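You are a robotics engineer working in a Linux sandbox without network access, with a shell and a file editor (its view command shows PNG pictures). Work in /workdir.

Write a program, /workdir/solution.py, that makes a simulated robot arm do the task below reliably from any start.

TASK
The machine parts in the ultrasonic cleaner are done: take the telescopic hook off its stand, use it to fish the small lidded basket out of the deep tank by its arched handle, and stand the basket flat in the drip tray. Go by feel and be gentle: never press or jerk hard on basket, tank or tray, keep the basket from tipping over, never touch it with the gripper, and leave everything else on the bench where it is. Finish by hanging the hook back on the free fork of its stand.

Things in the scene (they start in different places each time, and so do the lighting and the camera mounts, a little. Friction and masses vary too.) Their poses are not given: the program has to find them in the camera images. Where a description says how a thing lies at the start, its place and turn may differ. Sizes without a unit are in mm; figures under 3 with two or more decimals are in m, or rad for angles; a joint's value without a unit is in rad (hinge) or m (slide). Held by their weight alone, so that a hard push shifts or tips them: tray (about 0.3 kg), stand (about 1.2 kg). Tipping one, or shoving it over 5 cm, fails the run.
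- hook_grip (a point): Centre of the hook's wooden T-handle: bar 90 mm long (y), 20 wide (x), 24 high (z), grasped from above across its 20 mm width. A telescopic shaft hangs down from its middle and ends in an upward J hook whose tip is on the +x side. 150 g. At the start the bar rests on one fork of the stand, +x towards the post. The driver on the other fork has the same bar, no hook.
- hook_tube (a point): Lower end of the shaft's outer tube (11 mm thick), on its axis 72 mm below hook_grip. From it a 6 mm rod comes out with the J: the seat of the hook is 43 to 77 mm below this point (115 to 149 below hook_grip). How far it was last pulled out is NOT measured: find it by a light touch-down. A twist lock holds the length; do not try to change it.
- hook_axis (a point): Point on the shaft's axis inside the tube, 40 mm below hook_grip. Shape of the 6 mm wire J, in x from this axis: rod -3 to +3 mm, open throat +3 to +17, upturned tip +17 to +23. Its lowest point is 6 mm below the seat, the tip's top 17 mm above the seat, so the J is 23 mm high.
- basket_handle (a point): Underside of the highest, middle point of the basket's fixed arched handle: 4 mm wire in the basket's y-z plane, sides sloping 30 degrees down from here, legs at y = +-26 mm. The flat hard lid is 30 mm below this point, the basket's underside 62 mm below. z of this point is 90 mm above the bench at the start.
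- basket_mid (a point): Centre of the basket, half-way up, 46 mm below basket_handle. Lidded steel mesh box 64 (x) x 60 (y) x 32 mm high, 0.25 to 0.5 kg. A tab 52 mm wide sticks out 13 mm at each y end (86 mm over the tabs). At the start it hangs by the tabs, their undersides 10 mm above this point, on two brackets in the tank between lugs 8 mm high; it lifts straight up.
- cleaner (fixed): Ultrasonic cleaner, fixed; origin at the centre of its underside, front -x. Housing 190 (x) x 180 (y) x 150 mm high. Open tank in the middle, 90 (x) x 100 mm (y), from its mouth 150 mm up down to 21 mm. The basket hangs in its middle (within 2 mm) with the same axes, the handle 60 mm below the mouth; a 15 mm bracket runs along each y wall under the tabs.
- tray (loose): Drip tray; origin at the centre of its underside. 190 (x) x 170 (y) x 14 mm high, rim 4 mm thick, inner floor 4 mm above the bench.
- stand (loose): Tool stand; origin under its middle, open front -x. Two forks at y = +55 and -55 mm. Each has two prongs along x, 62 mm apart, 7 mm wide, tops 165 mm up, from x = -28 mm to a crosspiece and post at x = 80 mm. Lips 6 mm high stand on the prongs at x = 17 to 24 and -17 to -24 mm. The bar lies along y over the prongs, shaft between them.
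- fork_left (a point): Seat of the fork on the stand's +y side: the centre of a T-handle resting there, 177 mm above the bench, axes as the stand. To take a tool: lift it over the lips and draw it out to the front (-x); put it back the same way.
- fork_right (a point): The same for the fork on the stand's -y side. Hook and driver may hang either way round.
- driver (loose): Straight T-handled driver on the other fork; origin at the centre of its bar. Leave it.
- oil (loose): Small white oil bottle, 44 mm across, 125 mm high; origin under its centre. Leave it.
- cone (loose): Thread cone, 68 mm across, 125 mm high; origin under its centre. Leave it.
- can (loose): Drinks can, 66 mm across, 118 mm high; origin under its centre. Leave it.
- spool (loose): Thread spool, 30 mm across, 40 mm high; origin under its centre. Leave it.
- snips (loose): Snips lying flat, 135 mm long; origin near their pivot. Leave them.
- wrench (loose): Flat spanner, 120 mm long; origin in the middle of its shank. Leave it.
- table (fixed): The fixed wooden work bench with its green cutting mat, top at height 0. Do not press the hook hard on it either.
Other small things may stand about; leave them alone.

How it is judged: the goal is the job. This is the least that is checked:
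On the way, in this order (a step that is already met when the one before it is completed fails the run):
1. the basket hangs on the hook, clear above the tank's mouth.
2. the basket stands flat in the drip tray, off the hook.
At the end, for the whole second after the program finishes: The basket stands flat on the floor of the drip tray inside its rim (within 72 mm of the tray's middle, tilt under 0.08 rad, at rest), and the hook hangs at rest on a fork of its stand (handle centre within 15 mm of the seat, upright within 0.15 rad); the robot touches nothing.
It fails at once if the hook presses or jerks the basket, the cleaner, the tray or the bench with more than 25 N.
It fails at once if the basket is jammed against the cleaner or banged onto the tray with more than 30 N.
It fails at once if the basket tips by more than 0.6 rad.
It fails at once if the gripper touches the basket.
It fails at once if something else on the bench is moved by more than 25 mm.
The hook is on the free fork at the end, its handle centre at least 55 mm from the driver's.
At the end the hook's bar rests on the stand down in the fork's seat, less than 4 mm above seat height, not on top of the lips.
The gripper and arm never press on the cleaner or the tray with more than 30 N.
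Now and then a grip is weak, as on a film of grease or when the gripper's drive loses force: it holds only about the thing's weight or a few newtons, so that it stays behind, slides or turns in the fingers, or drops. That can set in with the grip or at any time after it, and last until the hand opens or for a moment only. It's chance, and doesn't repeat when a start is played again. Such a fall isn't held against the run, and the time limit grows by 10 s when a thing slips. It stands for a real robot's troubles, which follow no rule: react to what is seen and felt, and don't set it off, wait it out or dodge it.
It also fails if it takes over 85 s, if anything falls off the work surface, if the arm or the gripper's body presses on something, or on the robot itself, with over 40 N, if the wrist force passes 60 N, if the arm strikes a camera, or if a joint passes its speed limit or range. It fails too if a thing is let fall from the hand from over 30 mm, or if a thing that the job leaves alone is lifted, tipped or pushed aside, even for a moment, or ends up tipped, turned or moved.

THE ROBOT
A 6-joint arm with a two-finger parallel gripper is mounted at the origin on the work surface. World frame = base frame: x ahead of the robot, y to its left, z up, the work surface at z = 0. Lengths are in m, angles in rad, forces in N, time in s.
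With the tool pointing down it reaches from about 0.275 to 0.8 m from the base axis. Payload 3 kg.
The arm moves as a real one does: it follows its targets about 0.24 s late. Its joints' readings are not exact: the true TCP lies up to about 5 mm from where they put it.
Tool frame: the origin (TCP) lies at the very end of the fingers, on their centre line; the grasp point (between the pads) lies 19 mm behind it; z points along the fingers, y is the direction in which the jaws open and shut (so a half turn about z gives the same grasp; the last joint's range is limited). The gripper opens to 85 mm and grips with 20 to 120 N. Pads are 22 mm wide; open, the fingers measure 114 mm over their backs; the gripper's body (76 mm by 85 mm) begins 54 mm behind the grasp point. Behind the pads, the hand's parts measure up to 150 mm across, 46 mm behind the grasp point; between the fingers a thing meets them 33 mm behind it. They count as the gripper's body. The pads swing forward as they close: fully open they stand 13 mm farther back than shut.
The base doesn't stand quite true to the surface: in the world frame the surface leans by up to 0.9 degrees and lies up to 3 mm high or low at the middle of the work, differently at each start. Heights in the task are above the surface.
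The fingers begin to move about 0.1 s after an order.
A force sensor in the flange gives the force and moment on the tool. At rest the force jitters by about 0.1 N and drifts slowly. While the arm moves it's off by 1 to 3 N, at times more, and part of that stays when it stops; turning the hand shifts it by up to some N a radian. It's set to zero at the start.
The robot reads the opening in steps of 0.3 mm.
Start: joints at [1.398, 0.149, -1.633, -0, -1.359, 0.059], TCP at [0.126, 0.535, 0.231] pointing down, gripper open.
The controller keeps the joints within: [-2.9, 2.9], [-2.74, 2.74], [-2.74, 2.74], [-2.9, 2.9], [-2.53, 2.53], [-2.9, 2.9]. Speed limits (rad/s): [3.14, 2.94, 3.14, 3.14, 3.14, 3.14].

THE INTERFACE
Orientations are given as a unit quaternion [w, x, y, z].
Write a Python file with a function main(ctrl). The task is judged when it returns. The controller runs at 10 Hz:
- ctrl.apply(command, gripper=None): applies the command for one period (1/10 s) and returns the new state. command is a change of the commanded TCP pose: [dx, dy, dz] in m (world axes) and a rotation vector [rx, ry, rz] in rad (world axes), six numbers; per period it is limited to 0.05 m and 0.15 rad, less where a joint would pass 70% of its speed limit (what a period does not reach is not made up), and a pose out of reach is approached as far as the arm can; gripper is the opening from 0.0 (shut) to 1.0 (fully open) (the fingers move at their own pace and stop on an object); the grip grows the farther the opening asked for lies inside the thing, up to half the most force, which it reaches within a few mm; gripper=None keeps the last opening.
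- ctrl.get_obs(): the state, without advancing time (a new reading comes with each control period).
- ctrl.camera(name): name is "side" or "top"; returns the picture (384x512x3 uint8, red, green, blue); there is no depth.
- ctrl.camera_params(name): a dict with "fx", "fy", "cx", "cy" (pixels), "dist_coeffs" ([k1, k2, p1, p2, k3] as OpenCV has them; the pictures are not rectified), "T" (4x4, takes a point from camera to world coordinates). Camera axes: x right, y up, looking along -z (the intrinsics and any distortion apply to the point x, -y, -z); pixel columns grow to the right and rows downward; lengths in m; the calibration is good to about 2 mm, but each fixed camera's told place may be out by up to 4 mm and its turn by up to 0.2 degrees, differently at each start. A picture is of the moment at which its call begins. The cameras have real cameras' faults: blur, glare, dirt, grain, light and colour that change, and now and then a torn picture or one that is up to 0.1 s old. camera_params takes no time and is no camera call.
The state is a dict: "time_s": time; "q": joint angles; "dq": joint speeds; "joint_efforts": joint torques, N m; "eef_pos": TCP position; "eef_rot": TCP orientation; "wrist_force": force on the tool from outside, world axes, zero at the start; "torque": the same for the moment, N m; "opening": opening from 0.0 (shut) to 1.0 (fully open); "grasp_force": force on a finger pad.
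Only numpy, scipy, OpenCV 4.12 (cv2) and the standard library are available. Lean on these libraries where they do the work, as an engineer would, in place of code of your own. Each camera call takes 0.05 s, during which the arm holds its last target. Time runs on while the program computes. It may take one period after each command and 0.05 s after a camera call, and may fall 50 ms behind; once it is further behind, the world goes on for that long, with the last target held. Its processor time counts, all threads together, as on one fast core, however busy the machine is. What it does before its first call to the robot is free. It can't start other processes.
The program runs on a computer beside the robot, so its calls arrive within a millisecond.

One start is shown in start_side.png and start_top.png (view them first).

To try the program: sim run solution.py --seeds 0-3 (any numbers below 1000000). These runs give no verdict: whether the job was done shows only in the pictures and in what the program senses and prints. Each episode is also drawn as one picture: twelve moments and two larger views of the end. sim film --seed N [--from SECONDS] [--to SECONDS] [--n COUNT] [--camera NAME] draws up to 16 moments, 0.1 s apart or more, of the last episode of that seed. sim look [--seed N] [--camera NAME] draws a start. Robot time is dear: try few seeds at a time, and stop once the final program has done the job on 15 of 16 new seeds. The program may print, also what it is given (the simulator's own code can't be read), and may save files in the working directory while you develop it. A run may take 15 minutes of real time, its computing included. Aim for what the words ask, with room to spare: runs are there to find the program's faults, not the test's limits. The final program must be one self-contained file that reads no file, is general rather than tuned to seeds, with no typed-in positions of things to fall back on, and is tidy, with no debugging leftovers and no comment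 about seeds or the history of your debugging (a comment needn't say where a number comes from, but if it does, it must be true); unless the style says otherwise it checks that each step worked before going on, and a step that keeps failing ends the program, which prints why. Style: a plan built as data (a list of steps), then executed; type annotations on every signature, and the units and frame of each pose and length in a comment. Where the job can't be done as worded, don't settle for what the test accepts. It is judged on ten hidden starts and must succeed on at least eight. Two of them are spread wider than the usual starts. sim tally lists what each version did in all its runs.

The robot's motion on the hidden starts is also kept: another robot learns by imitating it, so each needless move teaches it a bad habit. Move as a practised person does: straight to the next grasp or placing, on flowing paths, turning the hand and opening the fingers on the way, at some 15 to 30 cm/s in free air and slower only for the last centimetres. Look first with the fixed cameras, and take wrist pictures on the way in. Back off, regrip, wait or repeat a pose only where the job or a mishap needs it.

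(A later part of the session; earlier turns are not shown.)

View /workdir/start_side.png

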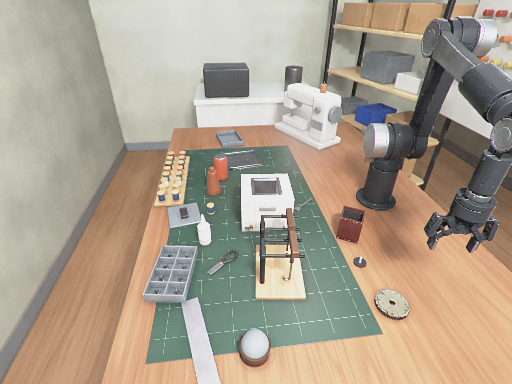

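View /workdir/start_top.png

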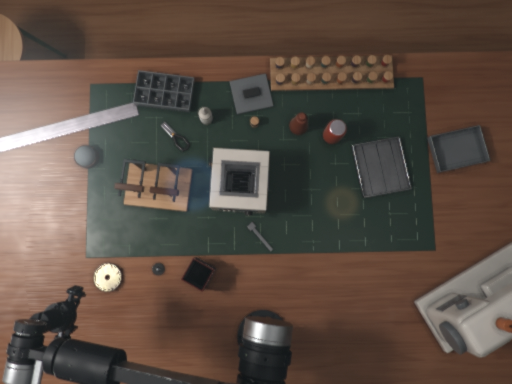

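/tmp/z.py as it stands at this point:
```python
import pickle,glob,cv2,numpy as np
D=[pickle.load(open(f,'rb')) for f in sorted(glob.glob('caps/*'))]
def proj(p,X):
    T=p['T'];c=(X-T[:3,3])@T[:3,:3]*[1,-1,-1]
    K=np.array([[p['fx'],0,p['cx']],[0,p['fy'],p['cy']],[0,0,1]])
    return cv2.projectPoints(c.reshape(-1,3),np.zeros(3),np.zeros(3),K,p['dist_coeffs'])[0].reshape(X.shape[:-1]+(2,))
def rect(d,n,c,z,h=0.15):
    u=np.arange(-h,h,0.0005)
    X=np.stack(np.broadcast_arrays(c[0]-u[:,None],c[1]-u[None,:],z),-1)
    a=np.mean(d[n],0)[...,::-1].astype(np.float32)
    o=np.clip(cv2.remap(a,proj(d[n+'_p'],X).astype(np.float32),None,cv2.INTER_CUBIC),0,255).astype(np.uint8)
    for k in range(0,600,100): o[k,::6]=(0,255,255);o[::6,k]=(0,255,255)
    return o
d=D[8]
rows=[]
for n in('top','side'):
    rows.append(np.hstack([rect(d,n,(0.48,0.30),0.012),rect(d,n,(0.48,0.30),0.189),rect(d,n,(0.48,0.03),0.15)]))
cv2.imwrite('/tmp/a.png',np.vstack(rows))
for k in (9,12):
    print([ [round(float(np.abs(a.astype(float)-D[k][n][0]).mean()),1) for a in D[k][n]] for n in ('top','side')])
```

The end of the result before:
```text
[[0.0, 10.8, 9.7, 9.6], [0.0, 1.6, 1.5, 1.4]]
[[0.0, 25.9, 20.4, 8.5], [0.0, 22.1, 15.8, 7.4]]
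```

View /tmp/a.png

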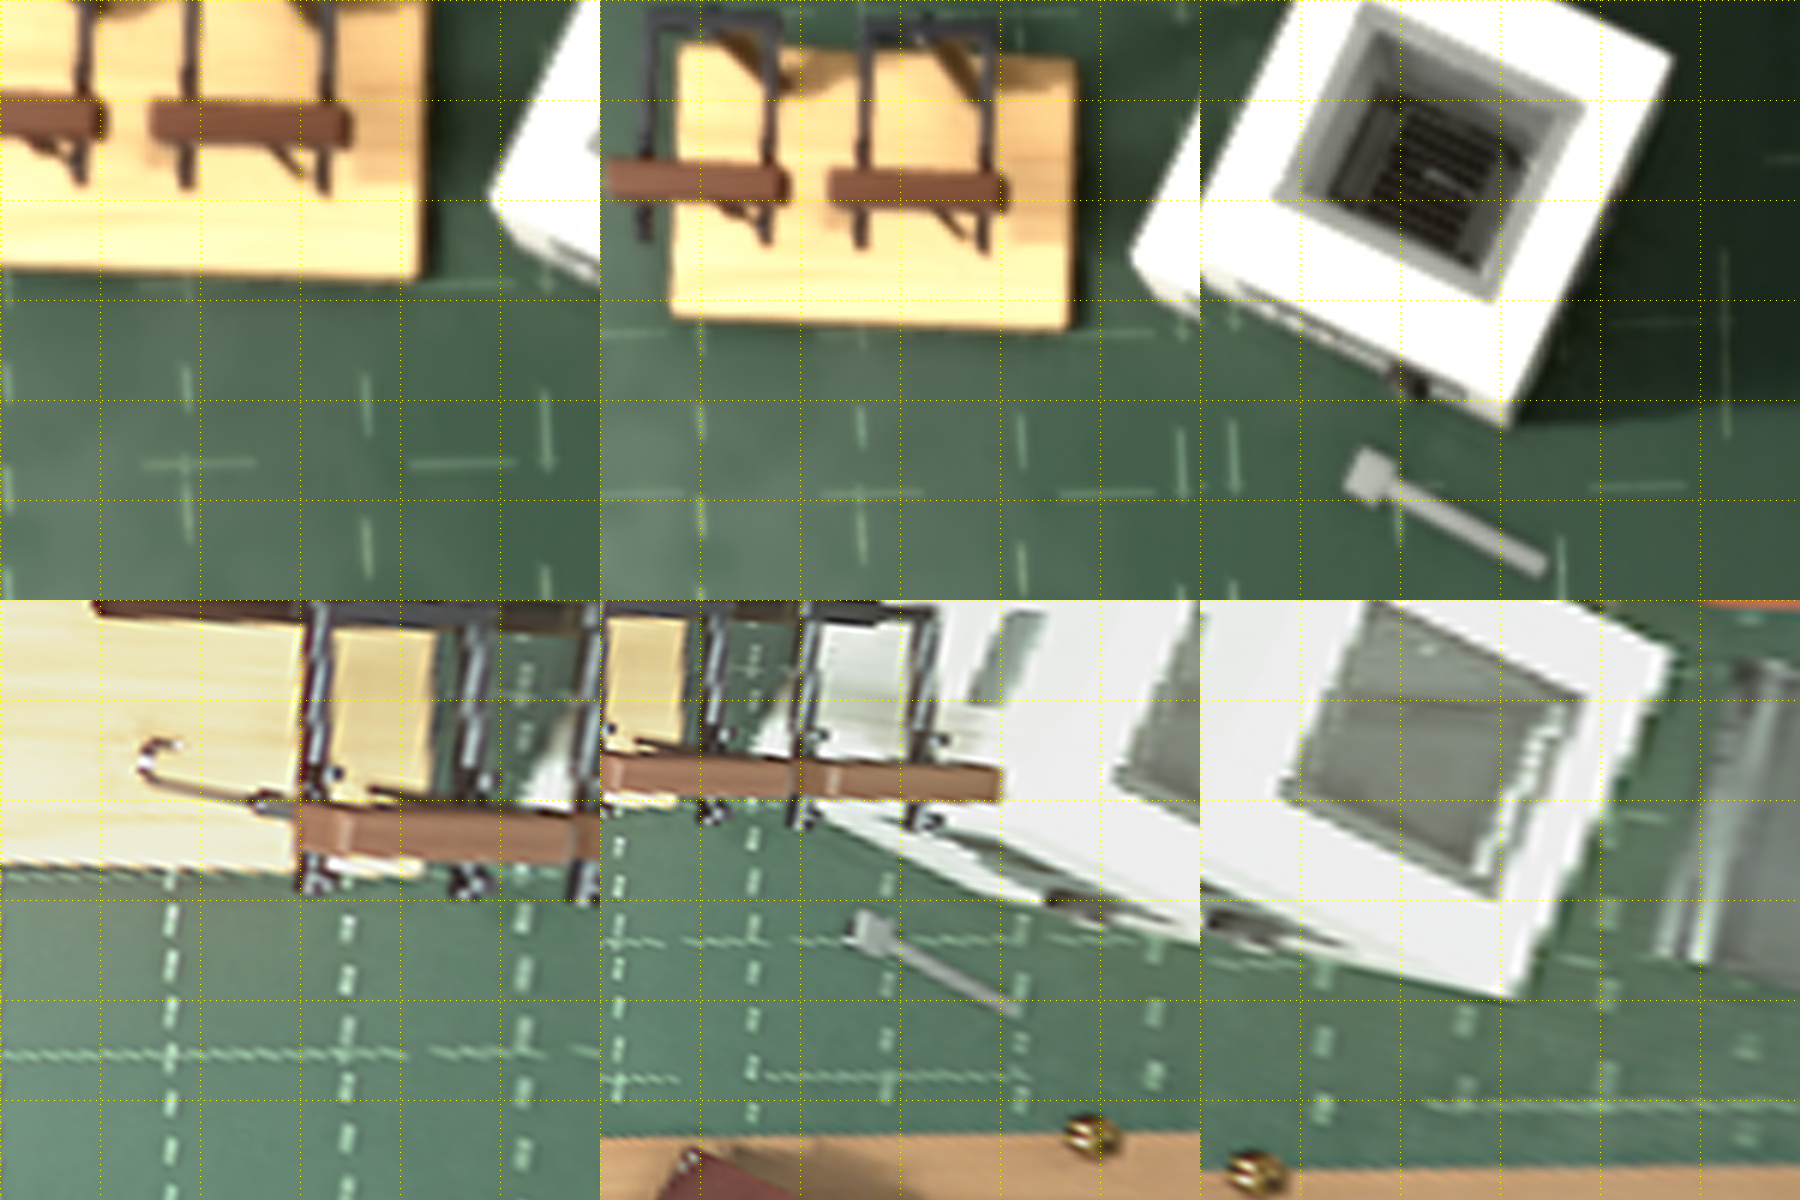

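```bash
mkdir -p /workdir/dev; cd /workdir; mv cap.py dev/; cat > dev/vis.py <<'E'
from __future__ import annotations

import math
from dataclasses import dataclass, field
from typing import Any, Callable, Sequence

import cv2
import numpy as np
from scipy.ndimage import map_coordinates
from scipy.optimize import least_squares
from scipy.spatial.transform import Rotation

Array = np.ndarray
cv2.setNumThreads(1)


class Failure(Exception):
    """A step did not work."""


def turn(yaw: float) -> Array:
    """Rotation matrix for `yaw` rad about z."""
    c, s = math.cos(yaw), math.sin(yaw)
    return np.array([[c, -s, 0.0], [s, c, 0.0], [0.0, 0.0, 1.0]])


@dataclass
class Pose:
    """An upright frame: origin in m and yaw in rad, world frame."""
    pos: Array
    yaw: float

    def at(self, x: float = 0.0, y: float = 0.0, z: float = 0.0) -> Pose:
        """This frame shifted by (x, y, z) m along its own axes."""
        return Pose(self.pos + turn(self.yaw) @ (x, y, z), self.yaw)

    def place(self, points: Array) -> Array:
        """Points in m, this frame -> world frame."""
        return points @ turn(self.yaw).T + self.pos

    def local(self, points: Array) -> Array:
        """Points in m, world frame -> this frame."""
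        return (points - self.pos) @ turn(self.yaw)


# ---------------------------------------------------------------- pictures

@dataclass
class View:
    """An undistorted picture with its pinhole camera."""
    image: Array       # float RGB
    intrinsics: Array  # 3x3, pixels
    rot: Array         # world -> camera axes (x right, y down, z ahead)
    eye: Array         # camera centre, m, world frame

    def project(self, points: Array) -> Array:
        """Pixel (column, row) of points given in m, world frame."""
        rays = (points - self.eye) @ (self.intrinsics @ self.rot).T
        return rays[..., :2] / rays[..., 2:]

    def sample(self, pixels: Array) -> Array:
        """Interpolated colours at an (n, m, 2) array of pixels."""
        return cv2.remap(self.image, pixels.astype(np.float32), None, cv2.INTER_CUBIC,
                         borderMode=cv2.BORDER_REPLICATE)

    def corrected(self, error: Array) -> View:
        """The view with its camera shifted by error[:3] m and turned by error[3:] rad."""
        return View(self.image, self.intrinsics, cv2.Rodrigues(error[3:])[0] @ self.rot, self.eye + error[:3])


def make_view(frames: Sequence[Array], params: dict[str, Any]) -> View:
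    """Merge frames of a still scene; the median removes grain and torn pictures."""
    intrinsics = np.array([[params["fx"], 0, params["cx"]], [0, params["fy"], params["cy"]], [0, 0, 1.0]])
    image = np.sort(np.array(frames), axis=0)[len(frames) // 2].astype(np.float32)
    image = cv2.undistort(image, intrinsics, np.asarray(params["dist_coeffs"], float))
    mount = np.asarray(params["T"], float)
    return View(image, intrinsics, (mount[:3, :3] * (1, -1, -1)).T, mount[:3, 3])


@dataclass(frozen=True)
class Box:
    """A block of a thing: (low, high) limits in m in the thing's frame."""
    x: tuple[float, float]
    y: tuple[float, float]
    z: tuple[float, float]
    shade: int = 0  # +1 brighter than its surroundings, -1 darker, 0 either

    def corners(self) -> Array:
        """The eight corners, m, in the thing's frame."""
        return np.array([(x, y, z) for x in self.x for y in self.y for z in self.z])


def span(size: float, middle: float = 0.0) -> tuple[float, float]:
    """Limits of an interval, m."""
    return middle - size / 2, middle + size / 2


FORK_Y = (0.055, -0.055)
SEAT_Z = 0.177
HOUSING = Box(span(0.190), span(0.180), (0.0, 0.150), +1)
TANK_RIM = Box(span(0.110), span(0.120), (0.150, 0.151), -1)
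TRAY = Box(span(0.190), span(0.170), (0.002, 0.014), +1)
BOARD = Box(span(0.150, 0.025), span(0.220), (0.004, 0.012), +1)
PRONGS = [Box((-0.028, 0.080), span(0.007, fork + side), (0.158, 0.165), -1)
          for fork in FORK_Y for side in (0.031, -0.031)]
CROSSPIECES = [Box(span(0.010, 0.080), span(0.069, fork), (0.157, 0.165), -1) for fork in FORK_Y]
POSTS = [Box(span(0.013, 0.080), span(0.013, fork), (0.012, 0.157), -1) for fork in FORK_Y]
BAR = Box(span(0.020), span(0.090), span(0.024))
MODELS = {"cleaner": [HOUSING, TANK_RIM], "tray": [TRAY], "stand": [BOARD, *PRONGS, *CROSSPIECES, *POSTS]}


def search(top: View, boxes: Sequence[Box], taken: Sequence[Pose]) -> tuple[float, Pose]:
    """Find, anywhere within reach, the pose at which the boxes' top outlines best match the picture."""
    cell, cells = 0.004, 360  # search grid: m per cell, cells per side
    middle = np.array([0.5, 0.0, 0.0])  # m, world frame
    red = cv2.GaussianBlur(np.log(top.image[..., 0] + 20), (0, 0), 0.8)
    camera = top.intrinsics @ top.rot
    half = cells // 2
    best = (-math.inf, Pose(middle, 0.0))
    for yaw in np.radians(np.arange(-72, 73, 4)):
        grid = Pose(middle, yaw).at(-half * cell, -half * cell)
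        slopes: dict[float, list[Array]] = {}
        score = np.zeros((cells, cells), np.float32)
        for box in boxes:
            height = round(box.z[1], 2)
            if height not in slopes:
                warp = camera @ np.column_stack([turn(yaw)[:, :2] * cell, grid.at(z=box.z[1]).pos - top.eye])
                flat = cv2.warpPerspective(red, warp, (cells, cells), flags=cv2.INTER_LINEAR | cv2.WARP_INVERSE_MAP,
                                           borderMode=cv2.BORDER_REPLICATE)
                dx, dy = cv2.Sobel(flat, -1, 1, 0), cv2.Sobel(flat, -1, 0, 1)
                norm = cv2.magnitude(dx, dy) + 0.4
                slopes[height] = [dx / norm, dy / norm]
            for axis, (across, along) in enumerate(((box.x, box.y), (box.y, box.x))):
                length = round((along[1] - along[0]) / cell) | 1
                if length < 9:
                    continue
                line = cv2.blur(slopes[height][axis], (1, length) if axis == 0 else (length, 1)) * length
                for sign, edge in zip((box.shade, -box.shade), across):
                    shift = (-round(edge / cell), -round(sum(along) / 2 / cell))
                    score += sign * np.roll(line, shift, (1, 0) if axis == 0 else (0, 1))
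        while True:
            _, peak, _, spot = cv2.minMaxLoc(score)
            pose = grid.at(spot[0] * cell, spot[1] * cell)
            if peak <= best[0]:
                break
            if 0.25 < np.linalg.norm(pose.pos) < 0.85 and pose.pos[0] > 0.1 and all(
                    np.linalg.norm(pose.pos - other.pos) > 0.13 for other in taken):
                best = (peak, pose)
                break
            cv2.circle(score, spot, 8, -1e3, -1)
    return best


@dataclass
class Edges:
    """Outline points of one thing matched to edges in one picture."""
    points: Array   # m, in the thing's frame
    normals: Array  # outward unit normals in the picture
    found: Array    # where the edge was seen, pixels
    weights: Array  # 0 (nothing seen) to 1
    shades: Array

    def misfit(self, view: View, world: Array) -> Array:
        """Pixels by which each edge lies outside the outline whose points are `world` (m)."""
        return ((self.found - view.project(world)) * self.normals).sum(1)


def match_edges(view: View, boxes: Sequence[Box], place: Callable[[Array], Array], reach: float,
                hidden: Sequence[Array] = ()) -> Edges:
    """Look `reach` pixels to both sides of the boxes' silhouettes, except behind the `hidden` polygons."""
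    points, normals, shades = [], [], []
    for box in boxes:
        corners = box.corners()
        pixels = view.project(place(corners))
        hull = cv2.convexHull(pixels.astype(np.float32), returnPoints=False).ravel()
        for a, b in zip(hull, np.roll(hull, -1)):
            run = pixels[b] - pixels[a]
            length = float(np.linalg.norm(run))
            if length < 4:
                continue
            for share in np.linspace(1.5 / length, 1 - 1.5 / length, int(length / 2)):
                points.append(corners[a] + share * (corners[b] - corners[a]))
                normals.append((run[1] / length, -run[0] / length))
                shades.append(box.shade)
    points, normals, shades = np.array(points), np.array(normals), np.array(shades)
    pixels = view.project(place(points))
    steps = np.arange(-reach, reach + 0.01, 0.25)
    along = normals[:, ::-1] * (1, -1)
    lines = pixels[:, None] + steps[:, None] * normals[:, None]
    rise = sum(view.sample(lines + (k * along - 0.6 * normals)[:, None])
               - view.sample(lines + (k * along + 0.6 * normals)[:, None]) for k in (-1, 0, 1)) / 3
    strength = np.where(shades[:, None] == 0, np.linalg.norm(rise, axis=2), shades[:, None] * (rise @ (0.6, 0.3, 0.1)))
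    peak = (strength * np.exp(-0.5 * (steps / reach) ** 2)).argmax(1)
    rows = np.arange(len(peak))
    for _ in range(3):
        peak = np.clip(peak, 1, len(steps) - 2)
        peak += np.argmax([strength[rows, peak + k] for k in (-1, 0, 1)], axis=0) - 1
    height = np.maximum(strength[rows, peak], 0)
    weights = height / (height + 10) * (peak > 0) * (peak < len(steps) - 1)
    if len(hidden):
        mask = np.zeros(view.image.shape[:2], np.uint8)
        for polygon in hidden:
            cv2.fillConvexPoly(mask, polygon, 1)
        mask = cv2.dilate(mask, np.ones((3, 3), np.uint8))
        weights *= map_coordinates(mask, pixels.T[::-1], order=0) == 0
    return Edges(points, normals, lines[rows, peak], weights, shades)


def silhouette(view: View, corners: Array) -> Array:
    """Pixel polygon round points given in m, world frame."""
    return cv2.convexHull(np.round(view.project(corners)).astype(np.int32))


@dataclass
class Scene:
    """What the cameras found; poses in m and rad, world frame."""
    views: dict[str, View]
    poses: dict[str, Pose]
    lean: Array  # bench slope along world x and y, rad

    def placer(self, name: str) -> Callable[[Array], Array]:
        """Map from a thing's frame to the world frame (m), with the bench's lean."""
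        pose = self.poses[name]
        tilt = np.array([[1, 0, -self.lean[0]], [0, 1, -self.lean[1]], [*self.lean, 1]])
        matrix = (tilt @ turn(pose.yaw)).T
        return lambda points: points @ matrix + pose.pos

    def frame(self, name: str, x: float = 0.0, y: float = 0.0, z: float = 0.0) -> Pose:
        """World pose of the point (x, y, z) m of a thing."""
        return Pose(self.placer(name)(np.array([x, y, z])), self.poses[name].yaw)


def refine(views: dict[str, View], rough: dict[str, Pose]) -> tuple[Scene, Any]:
    """Fit things, bench plane and camera errors to the edges of both pictures at once."""
    # Unknowns, each scaled by its expected size: bench height and lean, the two cameras'
    # errors, each thing's x, y and yaw, and how far bright areas bleed in each picture.
    scale = np.concatenate([[0.002, 0.007, 0.007], *[[0.002] * 3 + [0.0015] * 3] * 2, *[[0.02, 0.02, 0.2]] * 3, [0.5, 0.5]])

    def build(unknowns: Array) -> Scene:
        value = unknowns * scale
        poses = {}
        for (name, pose), (dx, dy, dyaw) in zip(rough.items(), value[15:24].reshape(3, 3)):
            x, y = pose.pos[0] + dx, pose.pos[1] + dy
            poses[name] = Pose(np.array([x, y, value[0] + value[1] * (x - 0.5) + value[2] * y]), pose.yaw + dyaw)
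        errors = value[3:15].reshape(2, 6)
        return Scene({name: view.corrected(error) for (name, view), error in zip(views.items(), errors)}, poses, value[1:3])

    def residuals(unknowns: Array, matches: dict[tuple[str, str], Edges]) -> Array:
        scene = build(unknowns)
        bleed = dict(zip(views, (unknowns * scale)[24:]))
        parts = [unknowns]
        for (camera, name), edges in matches.items():
            miss = edges.misfit(scene.views[camera], scene.placer(name)(edges.points)) - bleed[camera] * edges.shades
            parts.append(edges.weights * miss / np.sqrt(1 + np.abs(miss) / 0.5))
        return np.concatenate(parts)

    unknowns = np.zeros(len(scale))
    for reaches in ({"top": 3.0}, {"top": 2.0, "side": 4.0}, {"top": 2.0, "side": 2.5}, {"top": 1.5, "side": 1.5}):
        scene = build(unknowns)
        matches = {}
        for camera, reach in reaches.items():
            view, stand = scene.views[camera], scene.placer("stand")
            bars = [silhouette(view, stand(BAR.corners() + (0, fork, SEAT_Z))) for fork in FORK_Y]
            frame = [silhouette(view, stand(box.corners())) for box in MODELS["stand"]]
            hidden = {"stand": bars, "cleaner": bars + frame[1:] + frame[:camera == "side"], "tray": []}
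            for name in rough:
                if (camera, name) != ("side", "tray"):
                    matches[camera, name] = match_edges(view, MODELS[name], scene.placer(name), reach, hidden[name])
        unknowns = least_squares(residuals, unknowns, args=(matches,), max_nfev=4).x
    return build(unknowns), (matches, unknowns)
E
cat > dev/tv.py <<'E'
import pickle,glob,time,sys
sys.path.insert(0,'dev')
from vis import *
np.set_printoptions(precision=2,suppress=True,linewidth=200)
D=[pickle.load(open(f,'rb')) for f in sorted(glob.glob('caps/*'))]
ims={'top':[],'side':[]};S=[]
for i,d in enumerate(D):
    t=time.process_time()
    views={n:make_view(d[n][:3],d[n+'_p']) for n in('top','side')}
    rough={};sc=[]
    for n,b in (('cleaner',MODELS['cleaner']),('stand',[BOARD,*PRONGS]),('tray',[TRAY])):
        s,rough[n]=search(views['top'],b,list(rough.values()));sc.append(s)
    t1=time.process_time()
    scene,(m,u)=refine(views,rough)
    S.append(scene)
    print(i,np.round(sc),'%.2f %.2f'%(t1-t,time.process_time()-t1),[(np.round(p.pos*1000).tolist(),round(math.degrees(p.yaw))) for p in scene.poses.values()])
    print('    ',u[:15],u[24:])
    for c in ims:
        v=scene.views[c];k=4
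        im=cv2.resize(np.clip(v.image[...,::-1],0,255).astype(np.uint8),None,fx=k,fy=k,interpolation=cv2.INTER_CUBIC)
        for (cc,n),e in m.items():
            if cc==c:
                for p,w in zip(v.project(scene.placer(n)(e.points)),e.weights):
                    cv2.circle(im,tuple(int(round(a)) for a in (p+.5)*k-.5),1,(0,0,255) if w>.2 else (255,0,0),-1)
        ims[c].append(im[400:1080,280:1720] if c=='top' else im[560:1360,780:1420])
pickle.dump(S,open('/tmp/scenes.pkl','wb'))
cv2.imwrite('/tmp/a.png',np.vstack([np.hstack([ims['top'][j] for j in r]) for r in ((0,3),(6,9),(12,13))]))
cv2.imwrite('/tmp/b.png',np.vstack([np.hstack([ims['side'][j] for j in r]) for r in ((0,3,6),(9,12,13))]))
E
OMP_NUM_THREADS=1 python3 dev/tv.py
```

View /tmp/a.png

View /tmp/b.png

```text
0 [240. 228. 151.] 0.56 0.24 [([485.0, -29.0, 1.0], -7), ([462.0, 208.0, 3.0], -3), ([419.0, -392.0, -1.0], -46)]
     [ 0.58 -0.44  0.95 -0.58  0.04 -0.29  0.68 -0.02  0.21  0.6  -0.04 -0.29  0.14  0.39 -0.17] [-0.03 -0.28]
1 [239. 219. 151.] 0.56 0.25 [([544.0, -96.0, -0.0], -19), ([426.0, 421.0, -1.0], 36), ([399.0, -426.0, -1.0], -24)]
     [-0.2   1.09 -0.06 -0.22  0.41  0.19  0.2   0.35 -0.    0.19 -0.4   0.01 -0.07  0.09  0.24] [0.03 0.2 ]
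2 [242. 262. 146.] 0.56 0.25 [([501.0, -79.0, 0.0], 12), ([425.0, 376.0, 1.0], 26), ([578.0, -372.0, -0.0], 10)]
     [ 0.06 -0.94  0.01  0.53 -0.99 -0.18 -0.55 -1.07 -0.21 -0.57  1.06  0.12  0.29 -0.32 -0.12] [-0.22  0.17]
3 [246. 233. 144.] 0.57 0.25 [([548.0, 74.0, -1.0], -27), ([477.0, 426.0, -0.0], 31), ([443.0, -419.0, 0.0], 1)]
     [-0.16 -1.4  -0.03  0.18  0.02  0.05 -0.37 -0.13  0.42 -0.21 -0.01  0.12  0.14 -0.45 -0.29] [-0.15 -0.11]
4 [256. 251. 149.] 0.54 0.24 [([604.0, -38.0, -1.0], -32), ([414.0, 223.0, 0.0], 21), ([390.0, -384.0, -4.0], -27)]
     [-0.61  0.04  0.92 -0.04  0.14 -0.31  0.09  0.01  0.21  0.06 -0.15  0.92 -0.78 -0.12 -0.06] [-0.   -0.01]
5 [242. 243. 150.] 0.53 0.25 [([520.0, 81.0, 0.0], 6), ([429.0, 326.0, 2.0], 32), ([414.0, -230.0, -3.0], -7)]
     [-0.35  0.08  1.36  0.16 -0.35 -0.16 -0.01 -0.55  0.25 -0.18  0.37  0.51 -0.32 -0.31 -0.24] [0.19 0.42]
6 [243. 259. 154.] 0.53 0.25 [([499.0, 67.0, 1.0], -14), ([476.0, 443.0, 1.0], 26), ([440.0, -364.0, 3.0], 12)]
     [ 0.7  -1.61 -0.32  0.02  0.1  -0.45 -0.17  0.16 -0.47 -0.04 -0.12 -0.26  0.11  0.45  0.12] [ 0.06 -0.06]
7 [249. 260. 140.] 0.54 0.24 [([529.0, -50.0, 1.0], -9), ([477.0, 207.0, 1.0], 6), ([343.0, -354.0, 3.0], -29)]
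     [ 0.7  -0.65 -0.22 -0.2  -0.01 -0.29  0.24 -0.07  0.1   0.23  0.01 -0.42  0.5   0.18 -0.12] [-0.01 -0.03]
8 [233. 233. 145.] 0.53 0.25 [([557.0, 70.0, 2.0], -25), ([546.0, 351.0, 5.0], -2), ([477.0, -412.0, -4.0], -14)]
     [ 0.38  0.56  1.59  0.19  0.41  0.2  -0.23  0.04 -0.   -0.21 -0.41 -0.58  0.28 -0.14  0.13] [-0.02 -0.14]
9 [153. 210. 142.] 0.55 0.24 [([588.0, -20.0, -2.0], -20), ([520.0, 337.0, -2.0], -1), ([614.0, -314.0, -2.0], 10)]
     [-0.89 -0.66 -0.12 -0.5   0.51  0.03  0.57  0.34  0.3   0.53 -0.53  0.87 -0.55  0.31 -0.18] [ 0.67 -0.24]
10 [230. 210. 146.] 0.54 0.25 [([585.0, 35.0, -1.0], -5), ([414.0, 414.0, 4.0], 47), ([461.0, -337.0, -2.0], 2)]
     [-0.08 -1.61  0.98 -0.25  0.25  0.1   0.27  0.23  0.49  0.28 -0.26 -0.02 -0.12  0.06 -0.56] [ 0.25 -0.02]
11 [158. 239. 153.] 0.54 0.26 [([594.0, 145.0, 0.0], -22), ([429.0, 407.0, -3.0], 31), ([416.0, -313.0, 2.0], 7)]
     [ 0.29  1.32 -1.09 -0.16 -0.43  0.08  0.18 -0.5  -0.05  0.15  0.47 -0.37  0.71 -0.05  0.27] [ 0.14 -0.05]
12 [142. 176. 128.] 0.53 0.24 [([435.0, 83.0, -1.0], 2), ([562.0, 310.0, -1.0], -11), ([380.0, -328.0, -0.0], -49)]
     [-0.29 -0.13 -0.04  0.96  0.23  0.47 -1.14 -0.01 -0.19 -1.08 -0.24 -0.18  0.19 -0.67  0.1 ] [0.55 0.03]
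13 [244. 239. 153.] 0.55 0.25 [([603.0, 13.0, -0.0], -34), ([391.0, 278.0, 2.0], 13), ([494.0, -309.0, -1.0], 36)]
     [ 0.05 -0.57  0.74 -0.63 -0.48 -0.33  0.86 -0.87  0.15  0.68  0.52  0.28  0.24  0.53 -0.22] [-0.19 -0.07]
14 [240. 258. 140.] 0.54 0.25 [([591.0, 29.0, 1.0], 6), ([481.0, 276.0, -1.0], -15), ([484.0, -337.0, 2.0], -13)]
     [ 0.23  0.88 -0.81  0.44 -0.14 -0.1  -0.47 -0.33 -0.09 -0.51  0.16 -0.14  0.44 -0.47  0.25] [0.07 0.01]
15 [174. 236. 154.] 0.55 0.25 [([646.0, 146.0, -0.0], -10), ([403.0, 409.0, 1.0], 6), ([465.0, -163.0, -3.0], 27)]
     [-0.82  0.57  0.95 -0.17 -0.46  0.1   0.28 -0.94  0.07  0.15  0.48  0.72 -0.11  0.01  0.06] [-0.03 -0.29]
```

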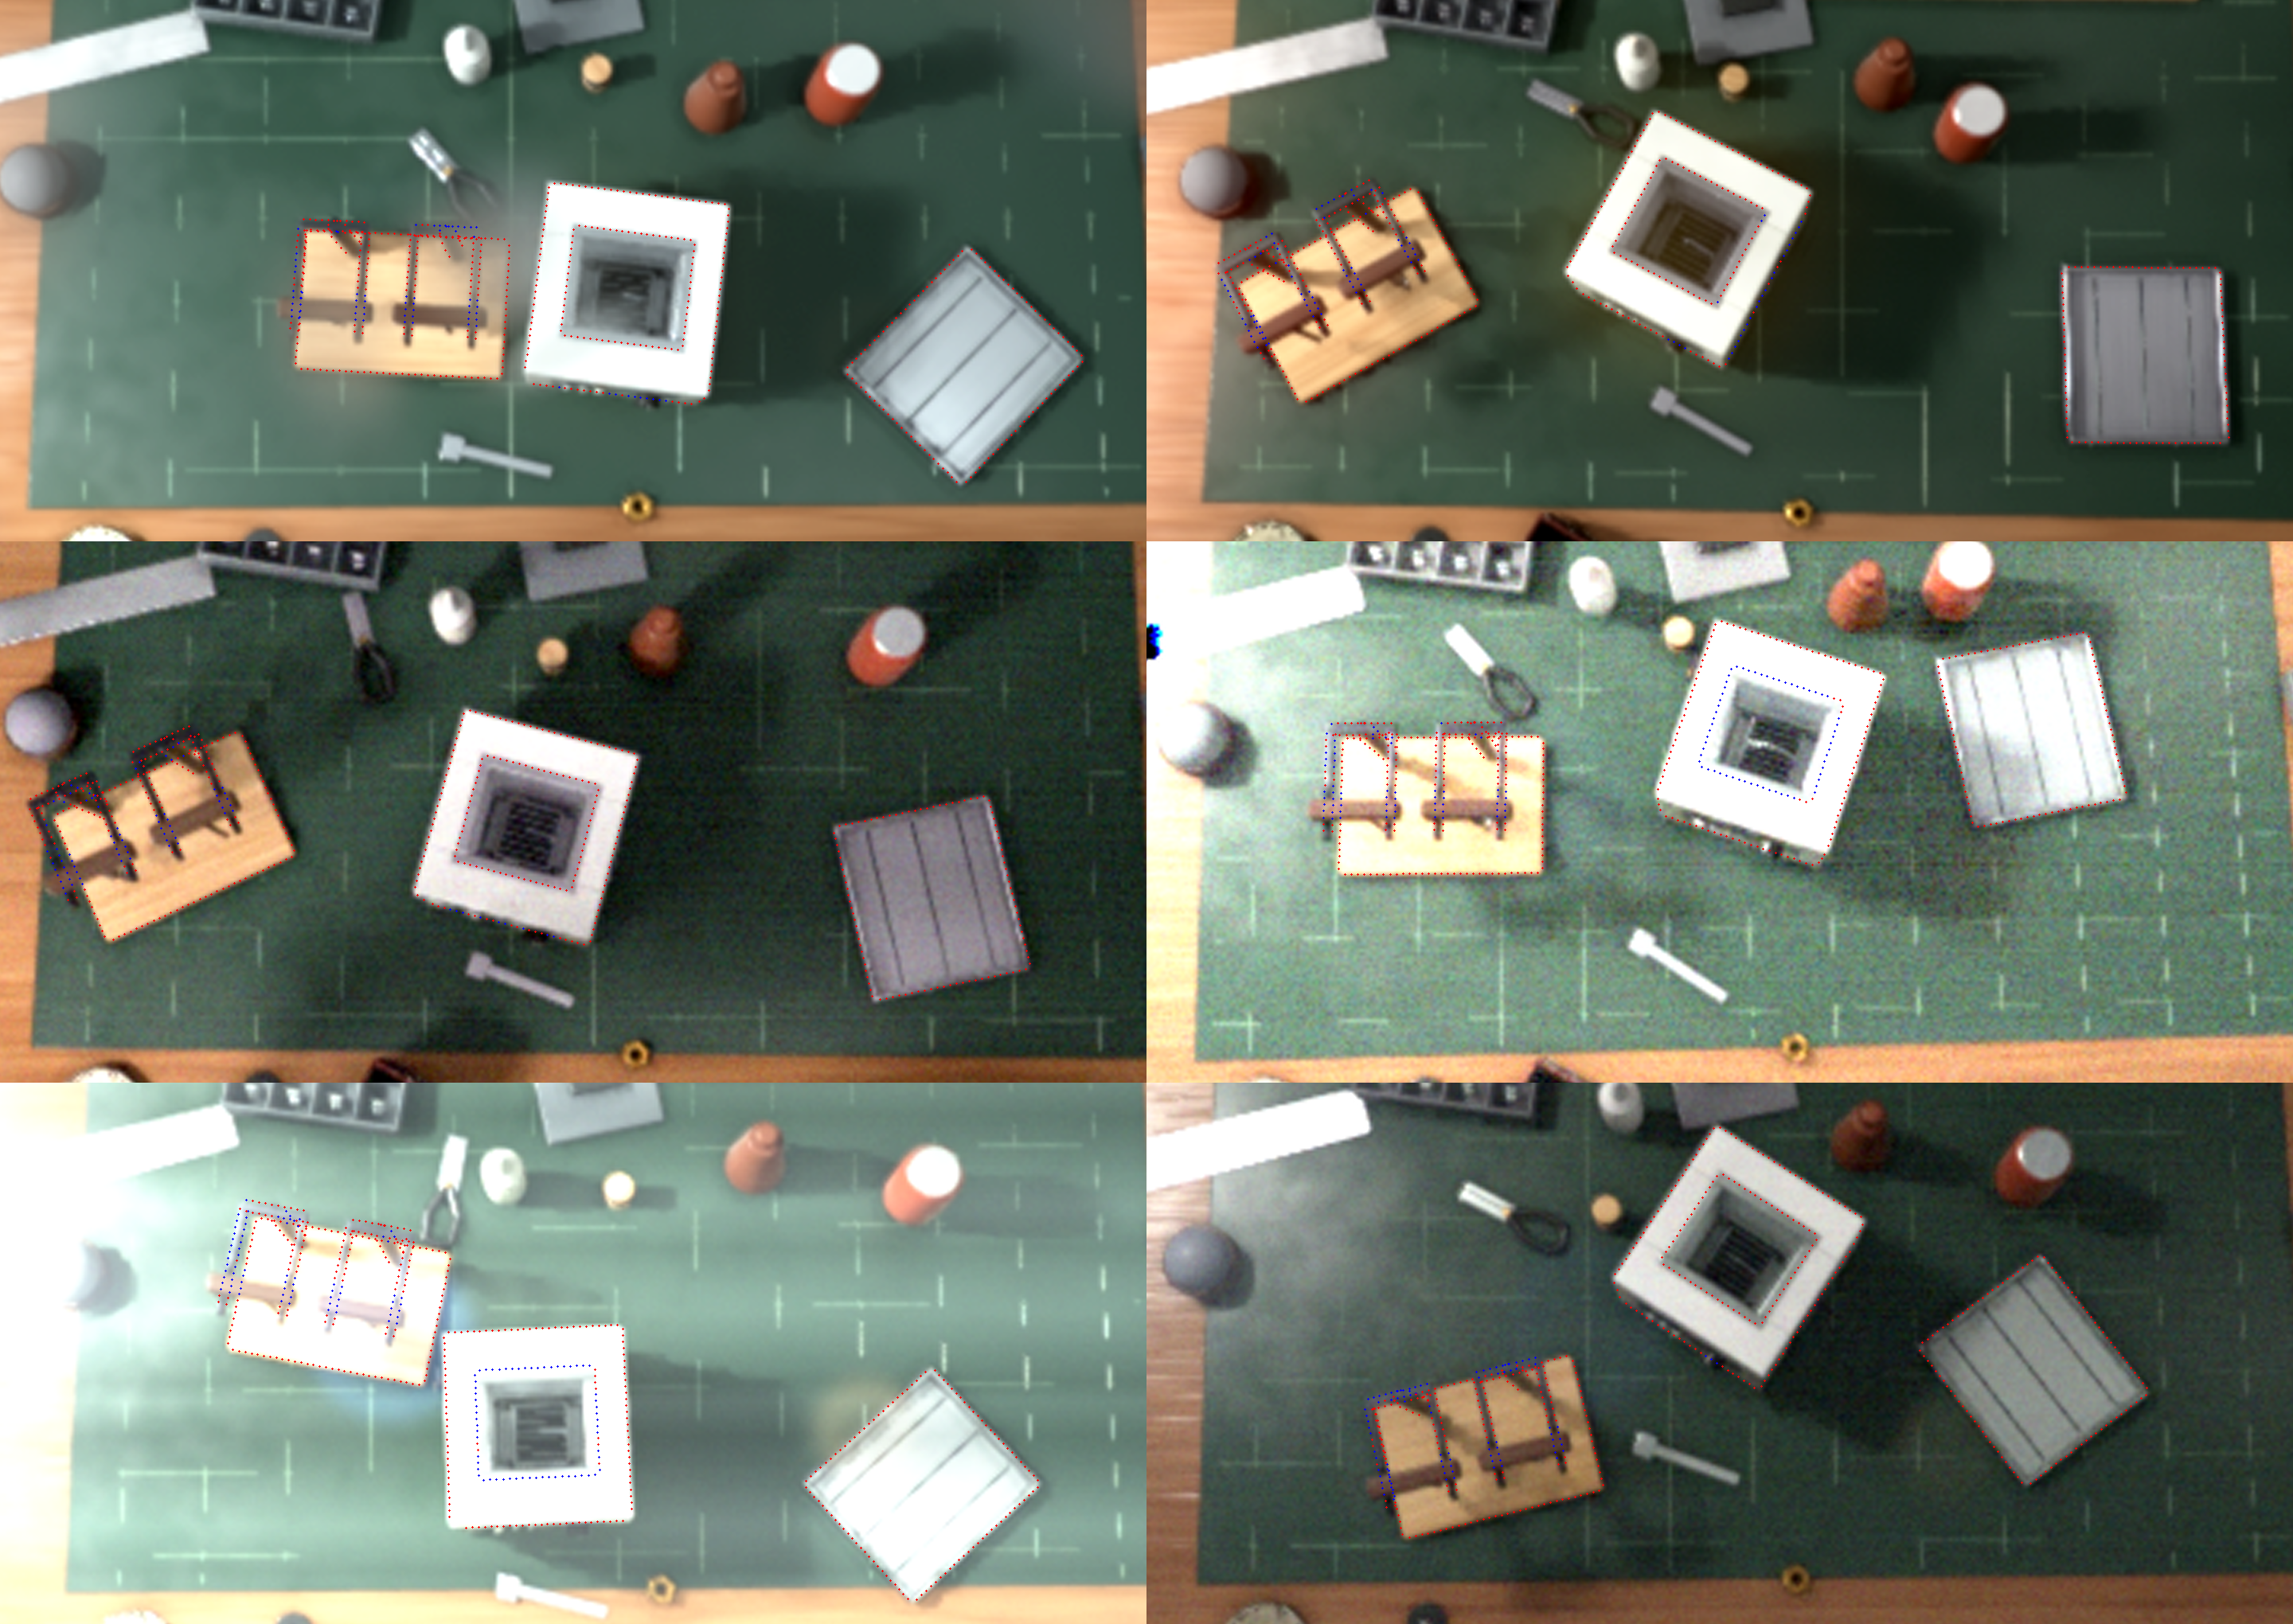

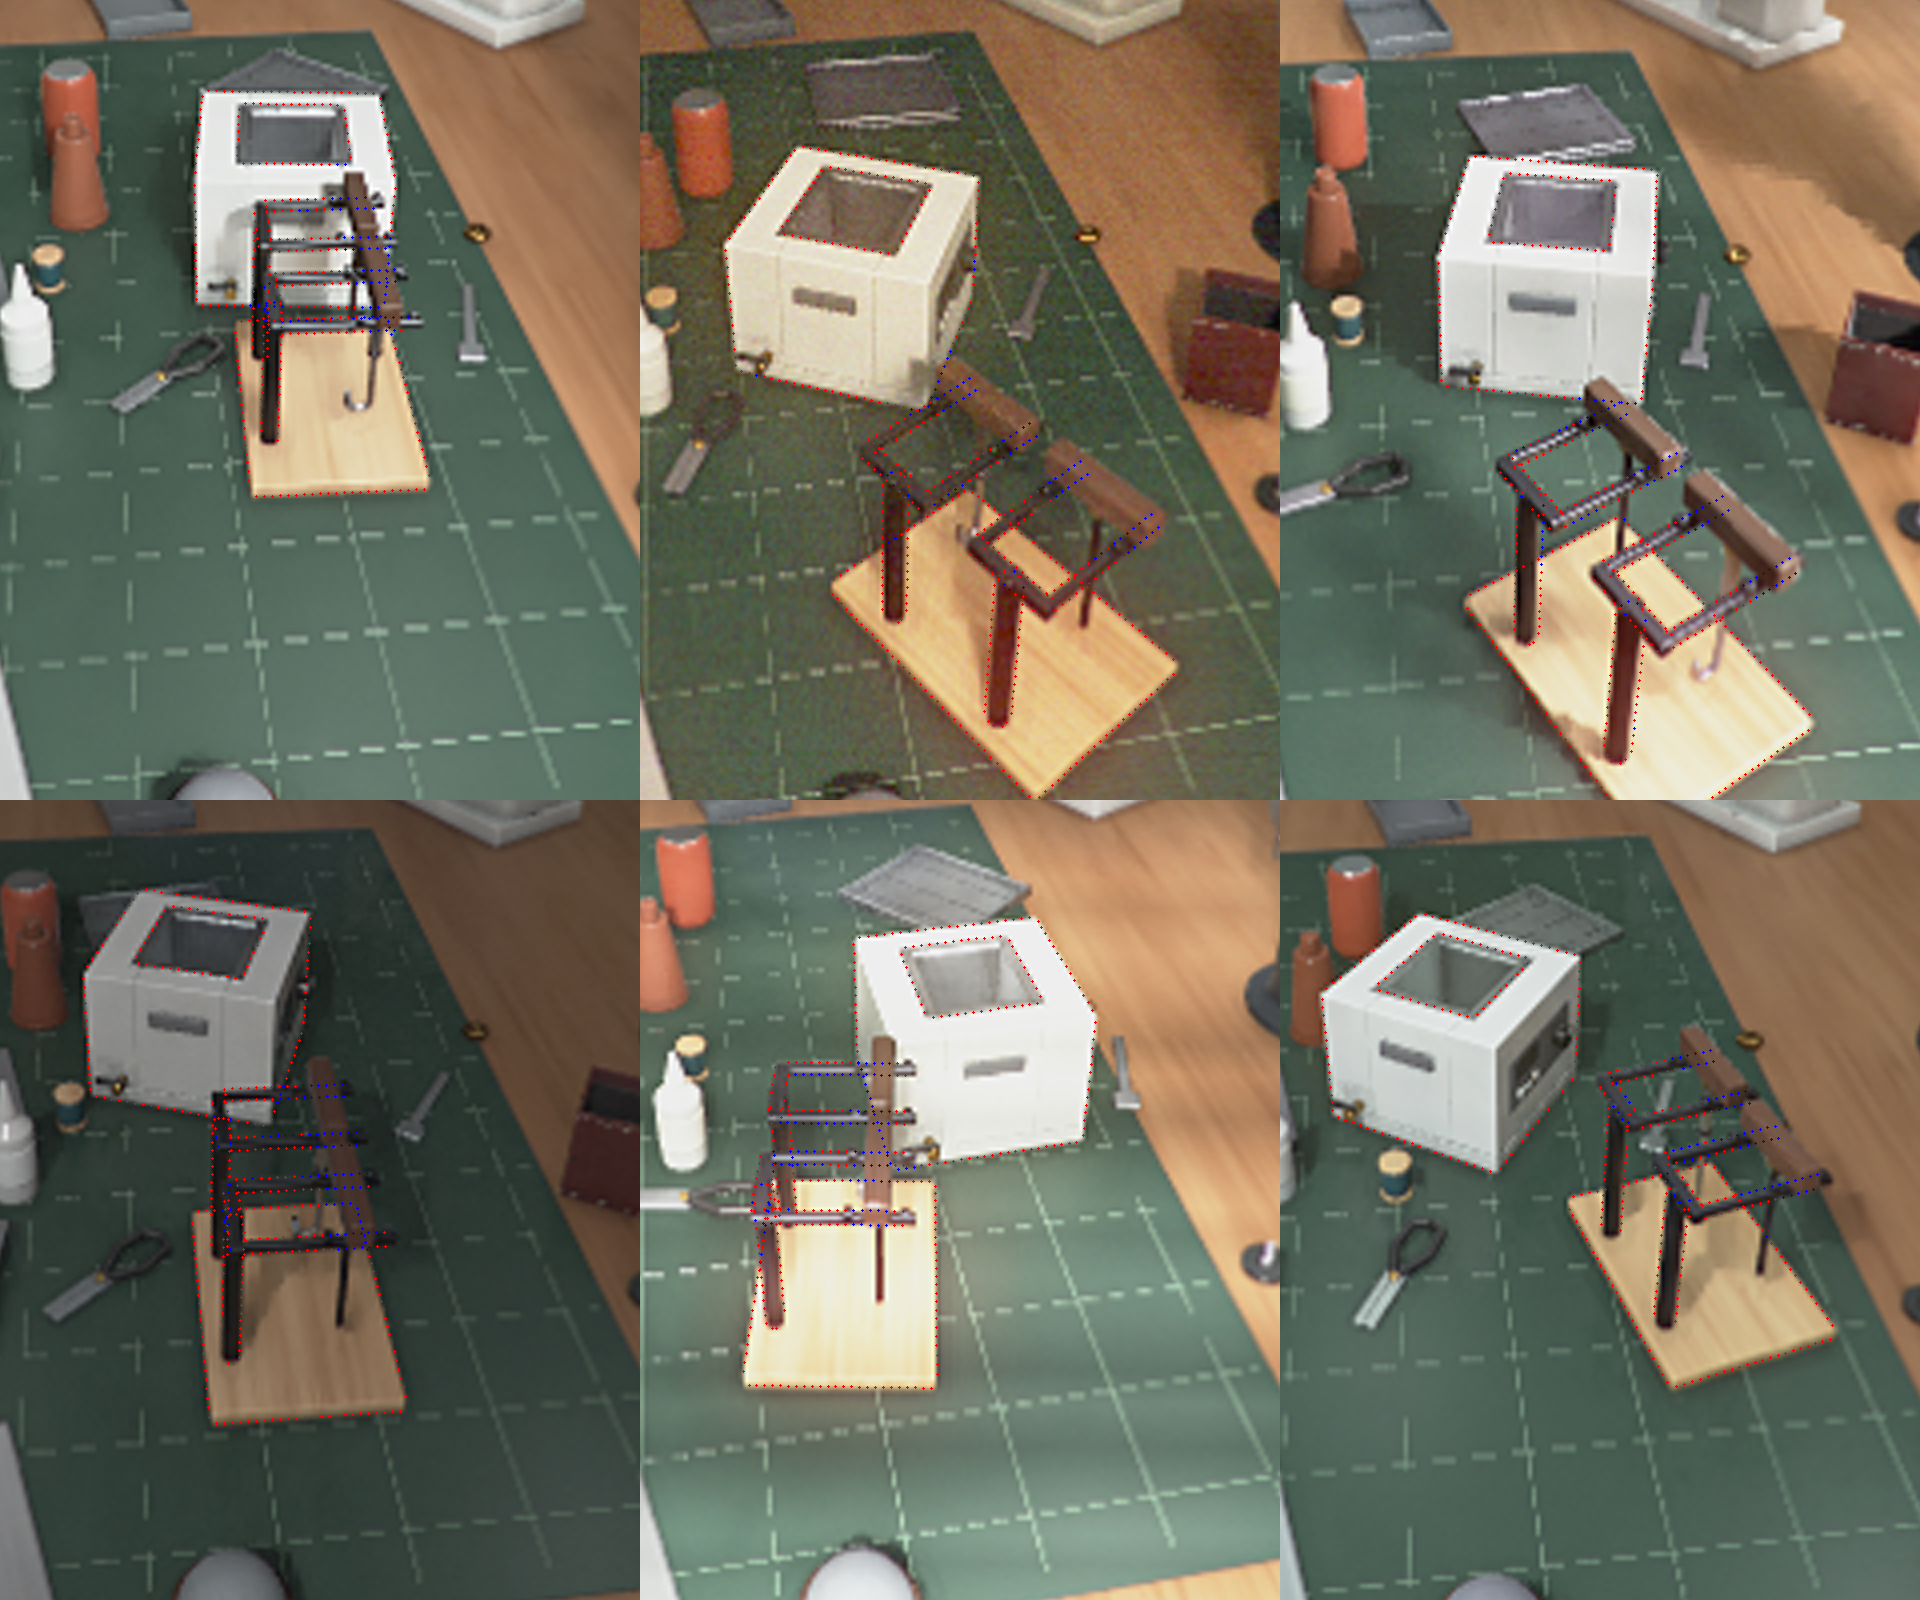

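```bash
cd /workdir; cat > dev/tv2.py <<'E'
import pickle,glob,time,sys
sys.path.insert(0,'dev')
from vis import *
import vis
np.set_printoptions(precision=2,suppress=True,linewidth=200)
D=[pickle.load(open(f,'rb')) for f in sorted(glob.glob('caps/*'))]
S=pickle.load(open('/tmp/scenes.pkl','rb'))
V=[{n:make_view(d[n][:3],d[n+'_p']) for n in('top','side')} for d in D]
def ev():
    tot=[]
    for v,s in zip(V,S):
        sc,(m,u)=refine(v,s.poses)
        c=0
        for (cam,n),e in m.items():
            if n=='stand':
                r=e.misfit(sc.views[cam],sc.placer(n)(e.points))-u[24+(cam=='side')]*.5*e.shades
                c+=(e.weights**2*np.exp(-r*r/.3)).sum()
        tot.append(c)
    return np.mean(tot)
for bx in (0.025,0.028,0.030,0.032):
  for z in ((0.004,0.012),(0.002,0.012),(0.002,0.010),(0.002,0.014)):
    MODELS['stand'][0]=Box(span(0.150,bx),span(0.220),z,1)
    print(bx,z,ev())
E
OMP_NUM_THREADS=1 python3 dev/tv2.py
```

```text
0.025 (0.004, 0.012) 237.46514365422152
0.025 (0.002, 0.012) 233.48205785400324
0.025 (0.002, 0.01) 232.14370551582533
0.025 (0.002, 0.014) 225.10074077071073
0.028 (0.004, 0.012) 224.0113954398655
0.028 (0.002, 0.012) 219.86341146280932
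0.028 (0.002, 0.01) 214.79338961454602
0.028 (0.002, 0.014) 215.60380905588897
0.03 (0.004, 0.012) 207.99295281503947
0.03 (0.002, 0.012) 203.99468519697857
0.03 (0.002, 0.01) 198.91496163769483
0.03 (0.002, 0.014) 203.26803959766838
0.032 (0.004, 0.012) 191.959207982179
0.032 (0.002, 0.012) 189.26918174688032
0.032 (0.002, 0.01) 185.0737390338533
0.032 (0.002, 0.014) 188.14325284359262
```

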